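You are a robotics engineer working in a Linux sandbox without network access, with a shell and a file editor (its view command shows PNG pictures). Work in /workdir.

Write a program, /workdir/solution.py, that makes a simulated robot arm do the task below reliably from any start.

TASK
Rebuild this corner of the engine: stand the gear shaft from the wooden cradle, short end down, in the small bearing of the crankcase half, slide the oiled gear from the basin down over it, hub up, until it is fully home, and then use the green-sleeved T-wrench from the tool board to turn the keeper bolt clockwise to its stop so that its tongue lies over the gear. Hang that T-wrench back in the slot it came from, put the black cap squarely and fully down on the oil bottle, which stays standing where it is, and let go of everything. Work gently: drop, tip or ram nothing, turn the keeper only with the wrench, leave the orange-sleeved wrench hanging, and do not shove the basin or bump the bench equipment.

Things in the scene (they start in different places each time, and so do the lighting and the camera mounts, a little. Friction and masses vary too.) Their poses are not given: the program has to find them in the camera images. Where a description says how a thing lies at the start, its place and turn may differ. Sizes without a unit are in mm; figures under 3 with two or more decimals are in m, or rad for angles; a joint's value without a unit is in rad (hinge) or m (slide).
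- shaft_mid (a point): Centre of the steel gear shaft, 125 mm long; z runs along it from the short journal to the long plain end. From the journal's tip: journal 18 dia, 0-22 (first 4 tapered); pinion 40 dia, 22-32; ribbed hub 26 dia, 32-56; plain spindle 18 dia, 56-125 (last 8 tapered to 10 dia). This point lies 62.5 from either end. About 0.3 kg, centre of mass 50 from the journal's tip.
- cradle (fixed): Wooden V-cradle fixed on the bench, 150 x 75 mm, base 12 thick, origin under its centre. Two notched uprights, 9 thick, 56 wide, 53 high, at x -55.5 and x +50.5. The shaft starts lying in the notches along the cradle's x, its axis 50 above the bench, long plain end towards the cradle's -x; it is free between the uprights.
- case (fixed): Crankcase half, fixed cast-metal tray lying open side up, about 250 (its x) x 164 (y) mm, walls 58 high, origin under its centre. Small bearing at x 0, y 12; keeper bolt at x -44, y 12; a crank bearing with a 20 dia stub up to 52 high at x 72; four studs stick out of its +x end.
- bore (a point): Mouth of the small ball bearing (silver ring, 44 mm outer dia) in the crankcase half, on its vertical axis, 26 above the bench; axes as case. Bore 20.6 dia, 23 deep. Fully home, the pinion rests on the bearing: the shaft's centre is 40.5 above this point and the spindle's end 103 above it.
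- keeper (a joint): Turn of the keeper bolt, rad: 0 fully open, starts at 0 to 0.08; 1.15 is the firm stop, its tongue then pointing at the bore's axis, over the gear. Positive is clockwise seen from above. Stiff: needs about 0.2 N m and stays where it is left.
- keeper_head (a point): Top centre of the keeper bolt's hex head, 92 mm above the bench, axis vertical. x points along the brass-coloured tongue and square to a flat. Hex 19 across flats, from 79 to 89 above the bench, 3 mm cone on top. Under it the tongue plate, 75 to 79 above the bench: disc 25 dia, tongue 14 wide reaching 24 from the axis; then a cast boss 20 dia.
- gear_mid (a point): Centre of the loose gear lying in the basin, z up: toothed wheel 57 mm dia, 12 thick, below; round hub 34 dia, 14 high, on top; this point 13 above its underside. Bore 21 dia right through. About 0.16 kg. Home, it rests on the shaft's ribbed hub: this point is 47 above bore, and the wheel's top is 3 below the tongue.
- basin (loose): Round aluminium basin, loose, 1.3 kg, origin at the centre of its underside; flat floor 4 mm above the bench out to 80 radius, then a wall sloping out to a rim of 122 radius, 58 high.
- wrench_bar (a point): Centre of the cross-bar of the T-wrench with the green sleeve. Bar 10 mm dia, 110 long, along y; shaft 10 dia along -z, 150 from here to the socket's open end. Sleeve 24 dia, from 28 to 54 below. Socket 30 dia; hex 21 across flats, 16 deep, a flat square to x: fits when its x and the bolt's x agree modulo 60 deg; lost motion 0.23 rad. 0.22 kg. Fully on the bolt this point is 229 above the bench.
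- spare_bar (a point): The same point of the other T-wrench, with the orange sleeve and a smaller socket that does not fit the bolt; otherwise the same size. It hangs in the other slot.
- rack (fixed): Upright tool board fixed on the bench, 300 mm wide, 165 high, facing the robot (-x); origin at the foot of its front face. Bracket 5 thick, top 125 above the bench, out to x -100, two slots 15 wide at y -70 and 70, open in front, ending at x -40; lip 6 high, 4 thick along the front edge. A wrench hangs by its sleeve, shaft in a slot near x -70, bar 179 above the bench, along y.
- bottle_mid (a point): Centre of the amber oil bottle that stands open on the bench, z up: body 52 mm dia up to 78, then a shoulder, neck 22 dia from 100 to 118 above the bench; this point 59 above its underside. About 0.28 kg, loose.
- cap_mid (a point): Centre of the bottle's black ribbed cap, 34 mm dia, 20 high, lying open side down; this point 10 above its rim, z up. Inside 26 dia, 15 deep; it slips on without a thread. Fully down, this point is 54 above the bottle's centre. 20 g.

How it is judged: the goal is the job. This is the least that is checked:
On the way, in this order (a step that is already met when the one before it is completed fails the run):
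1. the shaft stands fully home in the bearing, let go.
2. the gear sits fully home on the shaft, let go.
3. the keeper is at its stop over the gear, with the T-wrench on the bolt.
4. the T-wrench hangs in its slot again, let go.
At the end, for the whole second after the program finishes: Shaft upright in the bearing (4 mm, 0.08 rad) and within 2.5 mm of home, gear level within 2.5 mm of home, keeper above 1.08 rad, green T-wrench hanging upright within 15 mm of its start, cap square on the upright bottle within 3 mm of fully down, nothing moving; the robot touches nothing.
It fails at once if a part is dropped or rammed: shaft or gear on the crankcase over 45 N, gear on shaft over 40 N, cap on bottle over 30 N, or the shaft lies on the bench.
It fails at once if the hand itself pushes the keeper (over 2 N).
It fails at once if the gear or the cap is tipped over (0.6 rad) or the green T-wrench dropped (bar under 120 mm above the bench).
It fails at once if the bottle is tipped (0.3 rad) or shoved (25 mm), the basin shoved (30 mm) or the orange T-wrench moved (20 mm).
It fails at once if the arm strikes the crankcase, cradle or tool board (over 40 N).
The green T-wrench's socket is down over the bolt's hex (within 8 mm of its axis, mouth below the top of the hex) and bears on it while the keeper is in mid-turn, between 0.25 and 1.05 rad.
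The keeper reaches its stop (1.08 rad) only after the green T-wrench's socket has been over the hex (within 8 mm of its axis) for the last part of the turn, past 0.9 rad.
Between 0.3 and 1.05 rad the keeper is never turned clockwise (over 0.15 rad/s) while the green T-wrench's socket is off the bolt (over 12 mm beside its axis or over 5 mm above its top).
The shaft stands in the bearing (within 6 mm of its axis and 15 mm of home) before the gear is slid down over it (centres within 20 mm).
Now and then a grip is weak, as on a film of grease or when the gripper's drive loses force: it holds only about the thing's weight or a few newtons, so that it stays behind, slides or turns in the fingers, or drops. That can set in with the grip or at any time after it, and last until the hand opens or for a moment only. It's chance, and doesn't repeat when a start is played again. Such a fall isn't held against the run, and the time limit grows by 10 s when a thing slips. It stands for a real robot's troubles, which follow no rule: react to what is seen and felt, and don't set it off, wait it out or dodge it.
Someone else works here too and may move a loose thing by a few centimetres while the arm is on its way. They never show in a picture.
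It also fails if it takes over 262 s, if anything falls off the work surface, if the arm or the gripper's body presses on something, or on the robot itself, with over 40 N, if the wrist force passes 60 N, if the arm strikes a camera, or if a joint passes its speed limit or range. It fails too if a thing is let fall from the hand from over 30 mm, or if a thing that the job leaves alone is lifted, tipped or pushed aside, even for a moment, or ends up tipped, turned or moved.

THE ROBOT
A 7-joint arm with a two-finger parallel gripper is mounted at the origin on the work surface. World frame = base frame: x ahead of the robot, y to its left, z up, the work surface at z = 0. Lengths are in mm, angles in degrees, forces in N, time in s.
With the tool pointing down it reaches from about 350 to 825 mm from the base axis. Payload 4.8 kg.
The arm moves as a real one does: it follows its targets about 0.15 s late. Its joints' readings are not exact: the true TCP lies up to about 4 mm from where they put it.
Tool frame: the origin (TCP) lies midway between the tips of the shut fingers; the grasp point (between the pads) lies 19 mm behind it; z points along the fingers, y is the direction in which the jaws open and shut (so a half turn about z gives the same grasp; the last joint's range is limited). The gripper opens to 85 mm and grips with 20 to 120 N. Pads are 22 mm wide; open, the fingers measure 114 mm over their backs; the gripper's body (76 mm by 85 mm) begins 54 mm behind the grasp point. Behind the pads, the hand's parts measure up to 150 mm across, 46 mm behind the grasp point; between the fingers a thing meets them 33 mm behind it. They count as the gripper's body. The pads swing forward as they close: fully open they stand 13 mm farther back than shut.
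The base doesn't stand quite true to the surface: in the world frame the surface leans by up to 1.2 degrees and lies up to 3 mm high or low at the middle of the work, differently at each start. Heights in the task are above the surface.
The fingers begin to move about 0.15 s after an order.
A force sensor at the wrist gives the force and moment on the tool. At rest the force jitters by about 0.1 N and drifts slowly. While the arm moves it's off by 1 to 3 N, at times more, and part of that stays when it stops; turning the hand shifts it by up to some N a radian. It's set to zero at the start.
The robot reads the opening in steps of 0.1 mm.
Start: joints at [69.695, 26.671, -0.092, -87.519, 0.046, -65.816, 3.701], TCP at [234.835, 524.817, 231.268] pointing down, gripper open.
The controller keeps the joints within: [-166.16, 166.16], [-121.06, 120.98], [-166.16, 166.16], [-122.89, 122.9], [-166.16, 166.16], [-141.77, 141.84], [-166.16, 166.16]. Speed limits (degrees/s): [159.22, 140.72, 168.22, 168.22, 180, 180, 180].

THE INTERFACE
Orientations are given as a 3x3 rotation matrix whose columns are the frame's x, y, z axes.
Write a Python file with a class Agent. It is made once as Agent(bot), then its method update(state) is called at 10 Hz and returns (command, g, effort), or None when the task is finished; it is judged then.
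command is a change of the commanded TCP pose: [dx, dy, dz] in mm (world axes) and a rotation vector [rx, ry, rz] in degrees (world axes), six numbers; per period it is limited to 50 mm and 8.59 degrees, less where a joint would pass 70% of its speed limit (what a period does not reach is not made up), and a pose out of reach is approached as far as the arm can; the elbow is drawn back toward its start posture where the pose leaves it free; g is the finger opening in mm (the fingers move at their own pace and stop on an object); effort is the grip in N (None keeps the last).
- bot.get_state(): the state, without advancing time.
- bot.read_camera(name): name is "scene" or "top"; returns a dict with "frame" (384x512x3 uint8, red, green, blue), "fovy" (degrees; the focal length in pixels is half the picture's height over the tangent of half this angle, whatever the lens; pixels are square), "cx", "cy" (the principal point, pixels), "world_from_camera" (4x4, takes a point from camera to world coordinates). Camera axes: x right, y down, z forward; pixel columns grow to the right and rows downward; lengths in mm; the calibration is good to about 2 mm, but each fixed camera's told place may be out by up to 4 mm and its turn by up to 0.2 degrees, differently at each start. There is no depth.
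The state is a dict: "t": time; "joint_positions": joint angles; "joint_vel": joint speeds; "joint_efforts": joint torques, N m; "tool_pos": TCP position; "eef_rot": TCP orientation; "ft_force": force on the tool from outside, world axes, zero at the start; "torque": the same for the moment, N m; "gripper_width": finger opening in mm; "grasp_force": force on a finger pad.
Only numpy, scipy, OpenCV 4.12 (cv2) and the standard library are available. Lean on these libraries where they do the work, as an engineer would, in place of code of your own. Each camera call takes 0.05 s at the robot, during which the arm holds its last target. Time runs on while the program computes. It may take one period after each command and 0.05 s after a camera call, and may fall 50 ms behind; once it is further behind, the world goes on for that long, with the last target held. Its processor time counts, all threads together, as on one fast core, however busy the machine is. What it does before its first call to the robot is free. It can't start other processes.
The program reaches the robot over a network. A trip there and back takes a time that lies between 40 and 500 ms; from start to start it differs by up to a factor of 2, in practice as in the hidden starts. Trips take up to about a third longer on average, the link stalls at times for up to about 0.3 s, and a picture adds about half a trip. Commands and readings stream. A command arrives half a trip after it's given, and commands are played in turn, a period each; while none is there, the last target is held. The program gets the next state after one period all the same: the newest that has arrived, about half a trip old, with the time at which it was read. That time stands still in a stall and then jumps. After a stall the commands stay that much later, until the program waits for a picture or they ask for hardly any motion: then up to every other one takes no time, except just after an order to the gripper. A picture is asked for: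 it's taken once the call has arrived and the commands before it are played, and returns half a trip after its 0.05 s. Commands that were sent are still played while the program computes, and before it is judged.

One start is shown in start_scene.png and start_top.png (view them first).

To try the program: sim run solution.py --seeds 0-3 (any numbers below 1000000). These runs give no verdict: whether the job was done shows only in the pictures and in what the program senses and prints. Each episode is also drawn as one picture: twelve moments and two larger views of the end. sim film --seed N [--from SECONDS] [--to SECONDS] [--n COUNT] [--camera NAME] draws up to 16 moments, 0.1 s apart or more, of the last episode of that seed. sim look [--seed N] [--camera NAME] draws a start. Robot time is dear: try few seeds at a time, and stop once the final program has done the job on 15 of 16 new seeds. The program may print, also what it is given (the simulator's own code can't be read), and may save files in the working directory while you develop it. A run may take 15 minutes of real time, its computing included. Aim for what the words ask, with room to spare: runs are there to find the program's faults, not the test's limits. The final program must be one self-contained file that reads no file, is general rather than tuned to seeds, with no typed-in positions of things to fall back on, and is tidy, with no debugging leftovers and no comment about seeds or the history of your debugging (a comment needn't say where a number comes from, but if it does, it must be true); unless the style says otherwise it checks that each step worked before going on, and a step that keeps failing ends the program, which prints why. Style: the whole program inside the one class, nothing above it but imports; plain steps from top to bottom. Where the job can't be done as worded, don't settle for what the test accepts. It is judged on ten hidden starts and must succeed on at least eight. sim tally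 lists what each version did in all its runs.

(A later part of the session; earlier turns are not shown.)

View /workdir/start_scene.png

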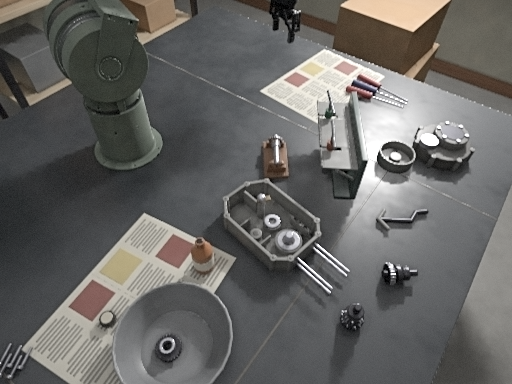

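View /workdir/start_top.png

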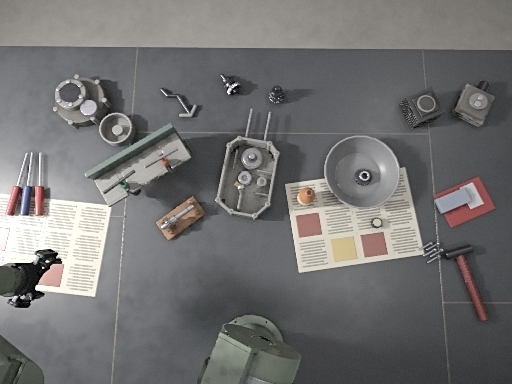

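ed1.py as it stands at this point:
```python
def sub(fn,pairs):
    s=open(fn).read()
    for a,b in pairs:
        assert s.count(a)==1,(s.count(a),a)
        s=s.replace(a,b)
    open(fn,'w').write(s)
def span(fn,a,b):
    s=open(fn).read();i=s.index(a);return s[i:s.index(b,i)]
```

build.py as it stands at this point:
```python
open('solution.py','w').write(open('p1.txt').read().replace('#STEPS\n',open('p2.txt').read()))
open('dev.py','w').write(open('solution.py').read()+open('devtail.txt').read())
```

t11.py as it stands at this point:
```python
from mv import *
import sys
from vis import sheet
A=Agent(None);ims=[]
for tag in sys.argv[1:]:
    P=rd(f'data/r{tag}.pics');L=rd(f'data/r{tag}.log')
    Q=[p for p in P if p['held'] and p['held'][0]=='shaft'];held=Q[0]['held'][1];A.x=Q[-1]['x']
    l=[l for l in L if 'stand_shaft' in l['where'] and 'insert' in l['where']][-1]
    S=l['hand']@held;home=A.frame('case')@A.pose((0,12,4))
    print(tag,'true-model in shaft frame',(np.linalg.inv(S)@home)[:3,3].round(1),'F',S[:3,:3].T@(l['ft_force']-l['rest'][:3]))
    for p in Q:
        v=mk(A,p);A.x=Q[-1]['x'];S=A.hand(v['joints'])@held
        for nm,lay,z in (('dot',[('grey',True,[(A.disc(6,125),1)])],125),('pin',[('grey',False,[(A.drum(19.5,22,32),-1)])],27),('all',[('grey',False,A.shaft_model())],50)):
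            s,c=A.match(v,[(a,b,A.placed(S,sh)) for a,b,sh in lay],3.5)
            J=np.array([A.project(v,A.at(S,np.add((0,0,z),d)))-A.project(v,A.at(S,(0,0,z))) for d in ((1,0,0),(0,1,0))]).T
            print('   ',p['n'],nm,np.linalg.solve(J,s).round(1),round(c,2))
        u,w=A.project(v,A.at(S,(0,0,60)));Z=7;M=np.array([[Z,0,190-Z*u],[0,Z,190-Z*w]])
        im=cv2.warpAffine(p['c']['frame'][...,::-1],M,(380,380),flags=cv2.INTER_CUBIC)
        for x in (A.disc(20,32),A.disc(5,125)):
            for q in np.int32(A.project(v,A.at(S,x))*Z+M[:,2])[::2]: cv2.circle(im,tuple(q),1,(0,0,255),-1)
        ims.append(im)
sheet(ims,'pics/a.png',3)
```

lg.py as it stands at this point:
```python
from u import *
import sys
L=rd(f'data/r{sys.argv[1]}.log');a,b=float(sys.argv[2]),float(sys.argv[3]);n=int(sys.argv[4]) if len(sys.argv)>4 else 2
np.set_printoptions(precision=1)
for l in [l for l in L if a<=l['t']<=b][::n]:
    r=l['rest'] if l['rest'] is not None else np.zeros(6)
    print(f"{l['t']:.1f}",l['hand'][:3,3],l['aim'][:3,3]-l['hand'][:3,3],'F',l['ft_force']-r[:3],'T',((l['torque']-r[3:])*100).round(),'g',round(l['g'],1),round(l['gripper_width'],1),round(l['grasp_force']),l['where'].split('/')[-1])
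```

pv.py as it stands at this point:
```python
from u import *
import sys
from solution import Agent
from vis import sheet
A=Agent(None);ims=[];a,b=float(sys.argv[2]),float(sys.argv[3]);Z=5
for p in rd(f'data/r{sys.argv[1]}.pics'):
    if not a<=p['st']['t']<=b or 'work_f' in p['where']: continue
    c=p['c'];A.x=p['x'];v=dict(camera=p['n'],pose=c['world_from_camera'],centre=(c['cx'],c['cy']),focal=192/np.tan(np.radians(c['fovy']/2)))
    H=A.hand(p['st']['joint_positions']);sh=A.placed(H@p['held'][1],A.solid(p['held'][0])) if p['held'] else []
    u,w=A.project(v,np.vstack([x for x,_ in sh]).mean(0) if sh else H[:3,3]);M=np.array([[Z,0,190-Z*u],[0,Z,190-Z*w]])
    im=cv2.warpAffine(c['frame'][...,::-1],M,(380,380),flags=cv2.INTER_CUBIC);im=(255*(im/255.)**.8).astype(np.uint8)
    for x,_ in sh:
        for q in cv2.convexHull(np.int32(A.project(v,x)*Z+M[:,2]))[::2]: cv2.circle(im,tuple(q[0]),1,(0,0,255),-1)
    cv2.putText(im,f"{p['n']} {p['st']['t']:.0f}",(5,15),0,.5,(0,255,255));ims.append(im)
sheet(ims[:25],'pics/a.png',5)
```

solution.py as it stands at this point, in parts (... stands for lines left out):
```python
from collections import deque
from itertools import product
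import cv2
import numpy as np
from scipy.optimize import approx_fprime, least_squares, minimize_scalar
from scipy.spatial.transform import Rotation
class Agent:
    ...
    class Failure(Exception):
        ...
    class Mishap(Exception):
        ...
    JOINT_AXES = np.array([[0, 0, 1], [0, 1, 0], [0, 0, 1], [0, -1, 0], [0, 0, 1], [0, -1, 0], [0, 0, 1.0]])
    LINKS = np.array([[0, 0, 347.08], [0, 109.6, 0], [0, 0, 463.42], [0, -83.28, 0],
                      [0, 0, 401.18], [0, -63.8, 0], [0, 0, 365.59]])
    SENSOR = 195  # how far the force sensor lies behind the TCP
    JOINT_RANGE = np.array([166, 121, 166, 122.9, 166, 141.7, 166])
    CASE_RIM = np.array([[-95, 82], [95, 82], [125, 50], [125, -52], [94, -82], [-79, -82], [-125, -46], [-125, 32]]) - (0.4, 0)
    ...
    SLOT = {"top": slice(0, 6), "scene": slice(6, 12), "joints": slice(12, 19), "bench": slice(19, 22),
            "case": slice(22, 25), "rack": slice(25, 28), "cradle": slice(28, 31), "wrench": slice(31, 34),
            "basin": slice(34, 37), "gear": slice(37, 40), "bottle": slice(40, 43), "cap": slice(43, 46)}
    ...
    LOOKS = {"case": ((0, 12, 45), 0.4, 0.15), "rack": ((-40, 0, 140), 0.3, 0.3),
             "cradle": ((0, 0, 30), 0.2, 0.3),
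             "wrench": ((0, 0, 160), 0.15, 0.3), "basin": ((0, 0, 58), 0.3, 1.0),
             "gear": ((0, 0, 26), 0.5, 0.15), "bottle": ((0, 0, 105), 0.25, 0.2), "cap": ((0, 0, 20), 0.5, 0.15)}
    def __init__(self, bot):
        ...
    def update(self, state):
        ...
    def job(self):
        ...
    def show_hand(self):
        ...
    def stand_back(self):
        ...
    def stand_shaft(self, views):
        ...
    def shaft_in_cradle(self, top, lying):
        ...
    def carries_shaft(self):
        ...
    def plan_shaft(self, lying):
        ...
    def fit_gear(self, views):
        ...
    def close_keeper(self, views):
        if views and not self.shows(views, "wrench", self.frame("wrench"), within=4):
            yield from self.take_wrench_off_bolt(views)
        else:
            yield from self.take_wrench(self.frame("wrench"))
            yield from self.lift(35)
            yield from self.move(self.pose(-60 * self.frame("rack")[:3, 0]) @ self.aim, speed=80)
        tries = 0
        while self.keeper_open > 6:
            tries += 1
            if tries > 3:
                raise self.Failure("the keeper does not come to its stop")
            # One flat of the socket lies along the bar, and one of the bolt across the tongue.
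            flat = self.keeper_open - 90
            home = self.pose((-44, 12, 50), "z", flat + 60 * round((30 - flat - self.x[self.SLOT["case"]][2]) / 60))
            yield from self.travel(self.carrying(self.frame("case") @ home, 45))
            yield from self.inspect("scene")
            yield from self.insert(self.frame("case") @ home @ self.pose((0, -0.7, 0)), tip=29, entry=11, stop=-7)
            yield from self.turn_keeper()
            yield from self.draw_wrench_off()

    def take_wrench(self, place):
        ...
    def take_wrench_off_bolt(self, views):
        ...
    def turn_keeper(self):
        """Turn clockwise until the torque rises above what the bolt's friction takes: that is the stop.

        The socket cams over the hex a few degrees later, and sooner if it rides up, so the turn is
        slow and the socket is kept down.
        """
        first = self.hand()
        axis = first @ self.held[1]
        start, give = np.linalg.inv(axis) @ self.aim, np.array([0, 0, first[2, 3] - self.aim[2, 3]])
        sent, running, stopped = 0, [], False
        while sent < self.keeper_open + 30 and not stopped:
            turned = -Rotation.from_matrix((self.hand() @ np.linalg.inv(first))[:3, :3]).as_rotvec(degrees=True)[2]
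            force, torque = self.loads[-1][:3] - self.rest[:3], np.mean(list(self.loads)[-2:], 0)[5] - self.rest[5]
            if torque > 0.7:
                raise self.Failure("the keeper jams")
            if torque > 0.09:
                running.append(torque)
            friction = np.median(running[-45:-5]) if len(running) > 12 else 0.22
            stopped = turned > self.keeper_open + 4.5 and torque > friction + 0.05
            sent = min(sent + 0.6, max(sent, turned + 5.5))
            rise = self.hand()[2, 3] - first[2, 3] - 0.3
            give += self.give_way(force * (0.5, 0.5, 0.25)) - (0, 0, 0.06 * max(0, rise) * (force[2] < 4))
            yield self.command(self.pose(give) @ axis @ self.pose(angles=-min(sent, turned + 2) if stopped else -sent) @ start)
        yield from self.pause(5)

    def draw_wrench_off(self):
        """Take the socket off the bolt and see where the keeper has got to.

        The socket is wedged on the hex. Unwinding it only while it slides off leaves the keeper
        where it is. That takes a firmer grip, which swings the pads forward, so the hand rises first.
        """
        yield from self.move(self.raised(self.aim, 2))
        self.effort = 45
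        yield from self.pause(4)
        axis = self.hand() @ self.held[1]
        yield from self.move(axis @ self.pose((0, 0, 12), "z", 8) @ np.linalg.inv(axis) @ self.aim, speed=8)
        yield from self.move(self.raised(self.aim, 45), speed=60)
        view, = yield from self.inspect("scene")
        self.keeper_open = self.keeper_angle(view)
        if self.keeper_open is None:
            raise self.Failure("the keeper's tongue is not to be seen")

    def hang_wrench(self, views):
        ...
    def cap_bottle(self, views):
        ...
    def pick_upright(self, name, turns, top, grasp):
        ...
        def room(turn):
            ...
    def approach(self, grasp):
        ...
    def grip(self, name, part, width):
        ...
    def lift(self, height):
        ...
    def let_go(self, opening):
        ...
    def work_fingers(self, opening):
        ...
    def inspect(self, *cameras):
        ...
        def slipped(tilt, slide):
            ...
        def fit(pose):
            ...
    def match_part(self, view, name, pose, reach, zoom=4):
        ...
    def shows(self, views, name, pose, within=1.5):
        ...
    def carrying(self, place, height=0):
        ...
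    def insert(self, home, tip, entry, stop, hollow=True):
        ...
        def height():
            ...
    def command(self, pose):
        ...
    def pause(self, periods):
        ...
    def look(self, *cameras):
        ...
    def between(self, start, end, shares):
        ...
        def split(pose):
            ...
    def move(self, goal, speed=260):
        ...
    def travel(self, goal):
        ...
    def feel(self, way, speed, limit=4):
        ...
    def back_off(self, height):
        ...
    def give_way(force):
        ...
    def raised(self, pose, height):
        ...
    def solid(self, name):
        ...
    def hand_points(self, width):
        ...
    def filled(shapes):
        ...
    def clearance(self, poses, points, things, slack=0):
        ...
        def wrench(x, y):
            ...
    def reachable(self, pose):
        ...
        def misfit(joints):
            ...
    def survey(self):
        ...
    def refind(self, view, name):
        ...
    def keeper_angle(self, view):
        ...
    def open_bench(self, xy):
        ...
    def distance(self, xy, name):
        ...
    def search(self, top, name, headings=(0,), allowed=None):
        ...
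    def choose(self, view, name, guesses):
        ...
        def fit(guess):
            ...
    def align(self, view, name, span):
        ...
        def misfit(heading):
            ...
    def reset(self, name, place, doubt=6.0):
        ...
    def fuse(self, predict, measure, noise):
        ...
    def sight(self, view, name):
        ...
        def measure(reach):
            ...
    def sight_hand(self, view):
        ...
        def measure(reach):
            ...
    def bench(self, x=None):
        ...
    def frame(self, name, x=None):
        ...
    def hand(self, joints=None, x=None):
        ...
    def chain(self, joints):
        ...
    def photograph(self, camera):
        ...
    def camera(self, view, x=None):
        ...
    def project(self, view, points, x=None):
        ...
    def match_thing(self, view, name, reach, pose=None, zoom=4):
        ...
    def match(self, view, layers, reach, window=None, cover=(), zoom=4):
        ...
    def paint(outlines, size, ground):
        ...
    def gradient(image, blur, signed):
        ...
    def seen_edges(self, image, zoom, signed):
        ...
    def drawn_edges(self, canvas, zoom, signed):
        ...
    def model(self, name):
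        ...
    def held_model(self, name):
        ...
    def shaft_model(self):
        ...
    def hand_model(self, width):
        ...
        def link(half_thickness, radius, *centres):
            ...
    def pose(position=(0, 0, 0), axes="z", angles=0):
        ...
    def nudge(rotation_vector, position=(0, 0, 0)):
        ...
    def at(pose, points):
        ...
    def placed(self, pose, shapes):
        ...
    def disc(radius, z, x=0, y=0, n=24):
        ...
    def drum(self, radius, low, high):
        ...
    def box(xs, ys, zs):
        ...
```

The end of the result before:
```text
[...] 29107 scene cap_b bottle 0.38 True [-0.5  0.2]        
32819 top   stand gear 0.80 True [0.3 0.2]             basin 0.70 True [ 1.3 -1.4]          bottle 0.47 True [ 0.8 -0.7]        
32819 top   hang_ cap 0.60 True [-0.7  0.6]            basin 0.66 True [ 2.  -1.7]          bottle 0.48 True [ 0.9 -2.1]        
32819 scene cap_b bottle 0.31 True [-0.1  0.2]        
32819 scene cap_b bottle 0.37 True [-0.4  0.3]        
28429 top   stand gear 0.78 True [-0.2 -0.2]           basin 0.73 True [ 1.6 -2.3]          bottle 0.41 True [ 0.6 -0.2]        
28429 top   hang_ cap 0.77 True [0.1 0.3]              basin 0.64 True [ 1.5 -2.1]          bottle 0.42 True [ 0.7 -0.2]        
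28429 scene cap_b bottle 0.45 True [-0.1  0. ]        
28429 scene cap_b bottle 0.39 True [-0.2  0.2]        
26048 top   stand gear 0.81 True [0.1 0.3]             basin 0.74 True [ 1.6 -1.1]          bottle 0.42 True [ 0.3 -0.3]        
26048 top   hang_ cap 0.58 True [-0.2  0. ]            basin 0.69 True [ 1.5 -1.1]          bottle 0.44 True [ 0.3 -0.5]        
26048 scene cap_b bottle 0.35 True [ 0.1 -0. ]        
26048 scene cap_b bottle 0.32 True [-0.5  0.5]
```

```bash
cd /workdir && cat > ed5.py <<'E'
from ed1 import *
f='p2.txt'
sub(f,[
("while self.keeper_open > 6:","while self.keeper_open > 3:"),
('''        yield from self.pause(5)

    def draw_wrench_off''','''        yield from self.pause(5)
        if stopped:
            self.keeper_open = 0

    def draw_wrench_off'''),
('''        self.keeper_open = self.keeper_angle(view)
        if self.keeper_open is None:
            raise self.Failure("the keeper's tongue is not to be seen")
''','''        seen = self.keeper_angle(view)
        if seen is not None:
            self.keeper_open = seen
'''),
])
E
python3 ed5.py; python3 build.py; sim run dev.py --seeds 100-103 | grep -v drawn
```

```text
seed 100: ran (173.62 s, 2.22 s of it while the program computed)
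  peaks (forces smoothed over 0.04 s; joint_speed as a share of its limit): {'wrist_N': 32.84, 'joint_speed': 0.35}
  printed:
    tag 31467
     grip shaft t=13 17.249999999999996 22 [ 62.5  -0.2 -36.6] [ 0.4 -8.3 10.1]
     insert shaft 16s [0.1 0.8 1.8] [2.7 5.5 3.6]
      shows shaft True [([-0.3, 0.2], 0.56), ([-3.3, 2.5], 0.28)]
     grip gear t=53 33.3 20 [ -0.5  -0.1 -17. ] [-0.2  0.1 -2.1]
     insert gear 13s [ 0.  -0.2  3.1] [-0.8 -0.8  0.8]
      shows gear True [([-0.3, -0.1], 0.59)]
     grip wrench t=86 9.299999999999999 20 [-1.400e+00  1.000e-01 -1.582e+02] [-0.  -0.3 -2. ]
     insert wrench 11s [ 0.9 -0.6 -3.3] [-1.3  0.4 10.9]
      keeper -7.443918586090509
      shows wrench True [([0.3, -1.0], 0.32), ([-0.4, 0.0], 0.28)]
     grip cap t=154 33.449999999999996 19 [ 0.3 -0.2 -5.5] [-0.1  2.2 13.1]
     insert cap 9s [-0.1  0.   2. ] [0.1 0.  0.1]
      shows cap True [([0.1, -0.2], 0.84)]
    Job done at 172 s
seed 101: ran (172.21 s, 2.42 s of it while the program computed)
  peaks (forces smoothed over 0.04 s; joint_speed as a share of its limit): {'wrist_N': 31.45, 'joint_speed': 0.4}
  printed:
    tag 26612
     grip shaft t=13 17.099999999999998 23 [ 73.5   0.7 -20. ] [14.7 10.7 16.2]
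     insert shaft 10s [ 0.1 -0.1  1.5] [-0.4  0.6  0.1]
      shows shaft True [([0.1, 0.4], 0.56), ([-0.0, 0.2], 0.48)]
       see basin scene [ 0.22 -0.83] 0.29 False
       see bottle scene [ 0.15 -0.55] 0.23 False
     grip gear t=47 33.6 20 [  0.5  -0.3 -14.7] [ 2.1 -0.9  5.5]
     insert gear 14s [-0.3 -0.2  3. ] [ 0.3  0.1 -0.1]
      shows gear True [([0.5, -0.1], 0.57)]
     grip wrench t=80 9.299999999999999 21 [  -1.4    0.7 -158.4] [ 0.   0.  -2.7]
     insert wrench 10s [ 0.5 -0.9 -2.4] [-2.   0.7 14.9]
      keeper -3.3912693873730726
      shows wrench True [([-0.3, -0.5], 0.46), ([-0.4, 0.9], 0.17)]
       see cap scene [0.3  0.11] 0.39 False
     grip cap t=151 33.449999999999996 20 [-0.1  0.2 -5.9] [ 0.1  0.2 -0.4]
    The cap has slipped in the fingers
       slip [[-0.0, 0.0, 1.0], [0.0, 0.0, -6.0]]
     insert cap 9s [ 0.1 -0.   2.2] [-0.5 -0.3  0.2]
      shows cap True [([0.4, 1.0], 0.77)]
    Job done at 171 s
seed 102: ran (186.36 s, 2.45 s of it while the program computed)
  peaks (forces smoothed over 0.04 s; joint_speed as a share of its limit): {'wrist_N': 31.25, 'joint_speed': 0.33}; upsets: ['cap was moved 26 mm at 46.0 s']
  printed:
    tag 28212
     grip shaft t=15 17.249999999999996 22 [ 63.6  -0.3 -37.1] [ -3.8 -11.1   4.6]
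     insert shaft 11s [0.  0.2 1.8] [-0.8  1.  -0.1]
      shows shaft True [([-0.0, 0.4], 0.61), ([0.0, 0.0], 0.48)]
       see basin scene [ 0.05 -0.04] 0.28 False
       see bottle scene [ 0.57 -0.14] 0.17 False
     grip gear t=52 31.95 21 [  0.2  -0.5 -16.5] [-0.   0.2 -1.3]
     insert gear 14s [-0.4  0.3  3. ] [-1.  -0.8  0.6]
      shows gear True [([0.3, 0.1], 0.56)]
     grip wrench t=88 9.299999999999999 20 [  -0.5    0.2 -158.7] [ 0.1  0.3 -2.4]
     insert wrench 18s [ 2.2  0.3 -3.2] [-1.4 -0.3 23.9]
      keeper -3.154501786328556
      shows wrench True [([-0.6, 0.2], 0.44), ([0.1, 0.0], 0.29)]
    The cap has moved
     grip cap t=165 32.99999999999999 20 [-0.5 -0.1 -6.9] [ 0.2 -0.1 -0.4]
     insert cap 9s [-0.7  0.4  1.9] [-0.1 -0.6  0.1]
      shows cap True [([0.2, -0.2], 0.79)]
    Job done at 185 s
seed 103: ran (184.51 s, 2.3 s of it while the program computed)
  peaks (forces smoothed over 0.04 s; joint_speed as a share of its limit): {'wrist_N': 32.22, 'joint_speed': 0.32}; upsets: ['cap was moved 18 mm at 51.5 s']
  printed:
    tag 28361
     grip shaft t=14 17.099999999999998 23 [ 63.4   0.9 -36.9] [12.5  2.1 10. ]
     insert shaft 17s [2.4 0.7 5.1] [ 5.8 -1.4 26.5]
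      shows shaft True [([-0.2, 0.3], 0.59), ([-0.0, 0.3], 0.45)]
       see basin scene [-0.04 -0.04] 0.28 False
     grip gear t=58 31.799999999999994 24 [ -0.2  -0.7 -16.7] [ 0.1 -0.  -1.8]
     insert gear 14s [-0.3  0.1  3. ] [-1.8 -1.3  1.2]
      shows gear True [([-0.4, 0.5], 0.55)]
     grip wrench t=93 9.299999999999999 20 [  -0.6   -1.  -158.1] [ 0.   0.1 -2.1]
     insert wrench 11s [ 0.7 -1.  -1.7] [-1.6  0.7 13.8]
      keeper -4.007086518788643
      shows wrench True [([0.3, -0.7], 0.39), ([-0.4, -0.1], 0.23)]
    The cap has moved
     grip cap t=163 33.15 20 [-0.5  0.3 -7.1] [ 0.1  0.1 -0.3]
     insert cap 10s [-0.2  0.1  2. ] [-0.5 -0.3  0.2]
      shows cap True [([0.4, 0.2], 0.79)]
    Job done at 183 s
4 run
```

```bash
cd /workdir && python3 t11.py 28361 31467 >/dev/null; python3 t11.py 28361 31467 | grep -v pin; cp pics/a.png pics/b.png; python3 lg.py 28361 24 41 3;  python3 pv.py 26612 145 175; python3 - <<'E'
import cv2,numpy as np
a,b=cv2.imread('pics/a.png'),cv2.imread('pics/b.png');w=max(a.shape[1],b.shape[1])
cv2.imwrite('pics/a.png',np.vstack([np.pad(x,((0,0),(0,w-x.shape[1]),(0,0))) for x in (a,b)]))
E
```

View /workdir/pics/a.png

```text
28361 true-model in shaft frame [-2.4 -0.7 -5. ] F [-4.51 -5.08 31.37]
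    scene dot [-3.8 -1.6] 0.81
    scene all [-5.5 -1.5] 0.32
    top dot [1.9 0.1] 0.75
    top all [1.3 3.8] 0.22
    scene dot [-4.2 -0.9] 0.74
    scene all [-6.2 -3. ] 0.35
31467 true-model in shaft frame [-0.1 -0.8 -1.8] F [ 5.17 -3.22  3.62]
    scene dot [-3.9 -0.8] 0.77
    scene all [-2.4  0.3] 0.4
    top dot [-4.1 -0.4] 0.62
    top all [ 6.8 -4.2] 0.2
    scene dot [-6.  -2.9] 0.77
    scene all [-3.4 -0.6] 0.43
24.0 [526.6 -88.8 127.1] [ -0.2   0.  -15.2] F [0.2 0.1 0.2] T [-1.  1. -0.] g 0 16.8 32 move:510
24.4 [527.3 -87.6 125. ] [ -0.8  -0.8 -22.4] F [0.3 0.1 0.4] T [-4. -1.  1.] g 0 16.8 32 move:510
24.6 [526.3 -88.6 108.6] [ 0.2  0.2 -6.1] F [ 0.2  0.2 -0.2] T [-0.  2. -2.] g 0 16.8 32 pause:473
25.4 [526.8 -87.8 103.5] [-0.4 -0.6 -2.5] F [-0.2  0.1  0. ] T [ 0.  1. -1.] g 0 16.8 32 move:510
25.7 [526.5 -88.  103. ] [-0.1 -0.3 -2.7] F [ 0.  -0.1 -0.1] T [-1.  1.  1.] g 0 16.8 32 feel:554
26.0 [526.9 -87.9 101.3] [-0.4 -0.5 -1.8] F [-0.1  0.5 -0.1] T [ 2.  1. -1.] g 0 16.8 32 feel:554
26.3 [526.7 -88.1 100.8] [-0.2 -0.3 -2. ] F [0.  0.2 0.1] T [-2.  1. -1.] g 0 16.8 32 feel:554
26.6 [526.7 -88.3 100.5] [-0.2 -0.   0.8] F [-0.3  1.7  8.4] T [-92. -46.   3.] g 0 16.8 33 pause:473
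26.9 [526.8 -88.6 100.3] [-0.3  0.2  1. ] F [-0.5  2.7 13.5] T [-144.  -77.   10.] g 0 16.8 33 pause:473
27.2 [526.4 -88.1 101.1] [ 0.1 -0.3  0.2] F [-0.1 -0.  -0.1] T [ 2.  2. -0.] g 0 16.8 32 pause:473
27.5 [526.7 -87.9 102.5] [-0.2 -0.4  0. ] F [ 0.2  0.1 -0.3] T [ 1.  2. -1.] g 0 16.8 32 back_off:563
27.8 [526.4 -88.4 102.1] [ 0.  -0.   1.7] F [ 0.2  0.1 -0.4] T [ 1.  1. -1.] g 0 16.8 32 back_off:563
28.1 [526.6 -88.1 103.4] [-0.6  0.9  0.8] F [ 0.1 -0.  -0.3] T [ 0.  1. -0.] g 0 16.8 32 move:510
28.4 [526.7 -87.9 104.4] [-0.7  0.8 -0.3] F [ 0.1  0.  -0.3] T [-0.  1. -1.] g 0 16.8 32 pause:473
28.7 [526.8 -86.3 104.1] [-0.8 -0.9 -0.5] F [ 0.1  0.1 -0.2] T [ 1.  2. -2.] g 0 16.8 32 feel:554
29.0 [526.5 -86.6 104.4] [-0.5 -0.6 -1.5] F [-0.  -0.1 -0.2] T [ 0.  1. -1.] g 0 16.8 32 feel:554
29.3 [525.9 -87.2 104.2] [ 0.1  0.  -2. ] F [ 0.1  0.  -0.2] T [ 0.  1. -1.] g 0 16.8 32 feel:554
29.6 [525.3 -87.9 103.8] [ 0.7  0.8 -2.4] F [ 0.   0.1 -0.2] T [ 1.  1. -1.] g 0 16.8 32 feel:554
29.9 [525.6 -87.6 102.9] [ 0.5  0.5 -2.3] F [-0.  -0.1 -0.1] T [ 0.  1. -1.] g 0 16.8 32 feel:554
30.2 [525.9 -87.2 101.9] [ 0.1  0.1 -2. ] F [-0.1  0.1 -0.3] T [ 0.  1. -1.] g 0 16.8 32 feel:554
30.5 [526.1 -87.  101.1] [-0.  -0.1 -2. ] F [ 0.1 -0.1 -0. ] T [-0.  1. -1.] g 0 16.8 32 feel:554
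30.8 [526.1 -87.  100.4] [-0.1 -0.1 -2. ] F [0.  0.2 0.2] T [-2. -0. -2.] g 0 16.8 32 feel:554
31.1 [526.2 -87.   99.7] [-0.1 -0.1 -2. ] F [-0.5  1.1  1.5] T [-6. -1. -2.] g 0 16.8 32 feel:554
31.4 [526.2 -87.   99. ] [-0.1 -0.1 -2.1] F [-0.8  2.2  3.5] T [-14.  -3.  -2.] g 0 16.8 32 feel:554
31.7 [526.2 -87.   98.2] [-0.1 -0.1  0.9] F [-1.5  3.2  6. ] T [-26.  -8.  -2.] g 0 16.8 32 pause:473
32.0 [526.2 -87.1  97.6] [-0.1 -0.   1.5] F [-1.6  4.3  7.9] T [-33. -15.  -0.] g 0 16.8 33 pause:473
32.3 [526.2 -87.   98.3] [-0.2 -0.1  0.8] F [-1.3  2.7  0.4] T [42. 24. -4.] g 0 16.8 32 pause:473
32.6 [526.4 -86.9  98.9] [-0.4 -0.2  1.4] F [-1.3  1.5  0.3] T [23. 23. -9.] g 0 16.8 32 back_off:563
32.9 [526.3 -87.   99.7] [-0.5  0.4  1.4] F [-0.2  1.1 -0.3] T [18.  6.  1.] g 0 16.8 32 move:510
33.2 [526.  -87.3 100.9] [-0.5  1.3  0.2] F [-0.2  0.2  0. ] T [ 1.  1. -2.] g 0 16.8 32 pause:473
33.5 [525.8 -86.3 101.8] [-0.2  0.3 -1. ] F [ 0.1  0.2 -0.2] T [-0.  0. -1.] g 0 16.8 32 feel:554
33.8 [525.7 -85.4 101.8] [-0.2 -0.5 -1.6] F [-0.   0.  -0.2] T [ 0.  1. -1.] g 0 16.8 32 feel:554
34.1 [525.8 -85.4 102.1] [-0.3 -0.5 -2.7] F [ 0.2  0.2 -0.2] T [ 0.  1. -0.] g 0 16.8 32 feel:554
34.4 [525.1 -86.  100.9] [ 0.4  0.  -2.2] F [-0.1  0.3 -0.1] T [ 1. -0. -1.] g 0 16.8 32 feel:554
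34.7 [524.6 -87.  100.4] [ 0.9  1.  -2.4] F [-0.   0.3 -0.1] T [ 1. -1. -0.] g 0 16.8 32 feel:554
35.0 [525.3 -86.1  99.3] [ 0.2  0.1 -2. ] F [ 0.   0.1 -0.1] T [ 1.  0. -1.] g 0 16.8 32 feel:554
35.3 [525.6 -86.1  98.7] [-0.   0.2 -2.2] F [-0.5  0.5  0.5] T [ 0.  7. -6.] g 0 16.8 32 feel:554
35.6 [525.7 -85.9  97.9] [-0.2  0.  -2.1] F [-0.8  1.2  2.1] T [-9.  1. -4.] g 0 16.8 32 feel:554
35.9 [525.7 -85.8  97. ] [-0.1 -0.1 -2. ] F [-1.   2.3  3.2] T [-8.  3. -5.] g 0 16.8 32 feel:554
36.2 [525.7 -85.7  96.1] [-0.1 -0.2 -1.8] F [-1.1  2.3  0.7] T [30. 15. -1.] g 0 16.8 32 feel:554
36.5 [525.6 -85.7  95.3] [-0.  -0.2 -1.7] F [-1.   2.4  0.9] T [30. 14. -1.] g 0 16.8 32 feel:554
36.8 [525.7 -85.9  95. ] [-0.1  0.1 -2.2] F [-1.6  2.9  1.2] T [35. 21. -4.] g 0 16.8 32 feel:554
37.1 [525.7 -85.9  94.2] [-0.1  0.  -2.2] F [-1.4  2.8  1.2] T [34. 18. -3.] g 0 16.8 32 feel:554
37.4 [525.6 -85.9  93.2] [-0.1  0.  -2.7] F [-1.3  3.   1.1] T [34. 17. -3.] g 0 16.8 32 feel:554
37.7 [525.6 -85.8  92.4] [-0.   0.  -4.9] F [-1.1  2.6  1.2] T [33. 17. -3.] g 0 16.8 32 feel:554
38.0 [525.7 -85.9  91. ] [-0.2  0.1 -6.5] F [-1.3  3.   1.3] T [34. 19. -4.] g 0 16.8 32 feel:554
38.3 [525.9 -86.3  88.7] [-0.4  0.6 -7.1] F [-1.9  3.7  1.5] T [43. 23. -4.] g 0 16.8 32 feel:554
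38.6 [526.1 -86.4  86.5] [-0.6  0.8 -5.9] F [-1.4  3.1  1.6] T [38. 23. -5.] g 0 16.8 32 feel:554
38.9 [525.6 -85.7  82.1] [-0.1  0.  -2.1] F [-0.6  1.5  0.6] T [17.  7. -1.] g 0 16.8 32 feel:554
39.2 [525.5 -85.6  81.1] [ 0.   0.  -1.8] F [-0.6  1.1  0.4] T [13. 11. -4.] g 0 16.8 32 feel:554
39.5 [525.6 -85.5  80.5] [-0.1 -0.1 -1.9] F [-0.2  1.   0.3] T [13.  4.  2.] g 0 16.8 32 feel:554
39.8 [525.4 -85.9  79.9] [0.1 0.3 0.8] F [ 3.  -1.3 20. ] T [-265. -156.   28.] g 0 16.8 33 pause:473
40.1 [525.3 -86.1  79.5] [0.3 0.5 1.2] F [ 5.6 -3.3 34.6] T [-484. -272.   52.] g 0 16.8 34 pause:473
40.4 [525.2 -86.2  79.5] [0.3 0.6 1.1] F [ 6.4 -2.2 31.4] T [-427. -273.   70.] g 0 16.8 34 pause:473
40.7 [525.1 -86.3  79.6] [0.5 0.7 1.1] F [ 6.5 -0.8 25.9] T [-335. -243.   77.] g 28 16.8 33 pause:473
```

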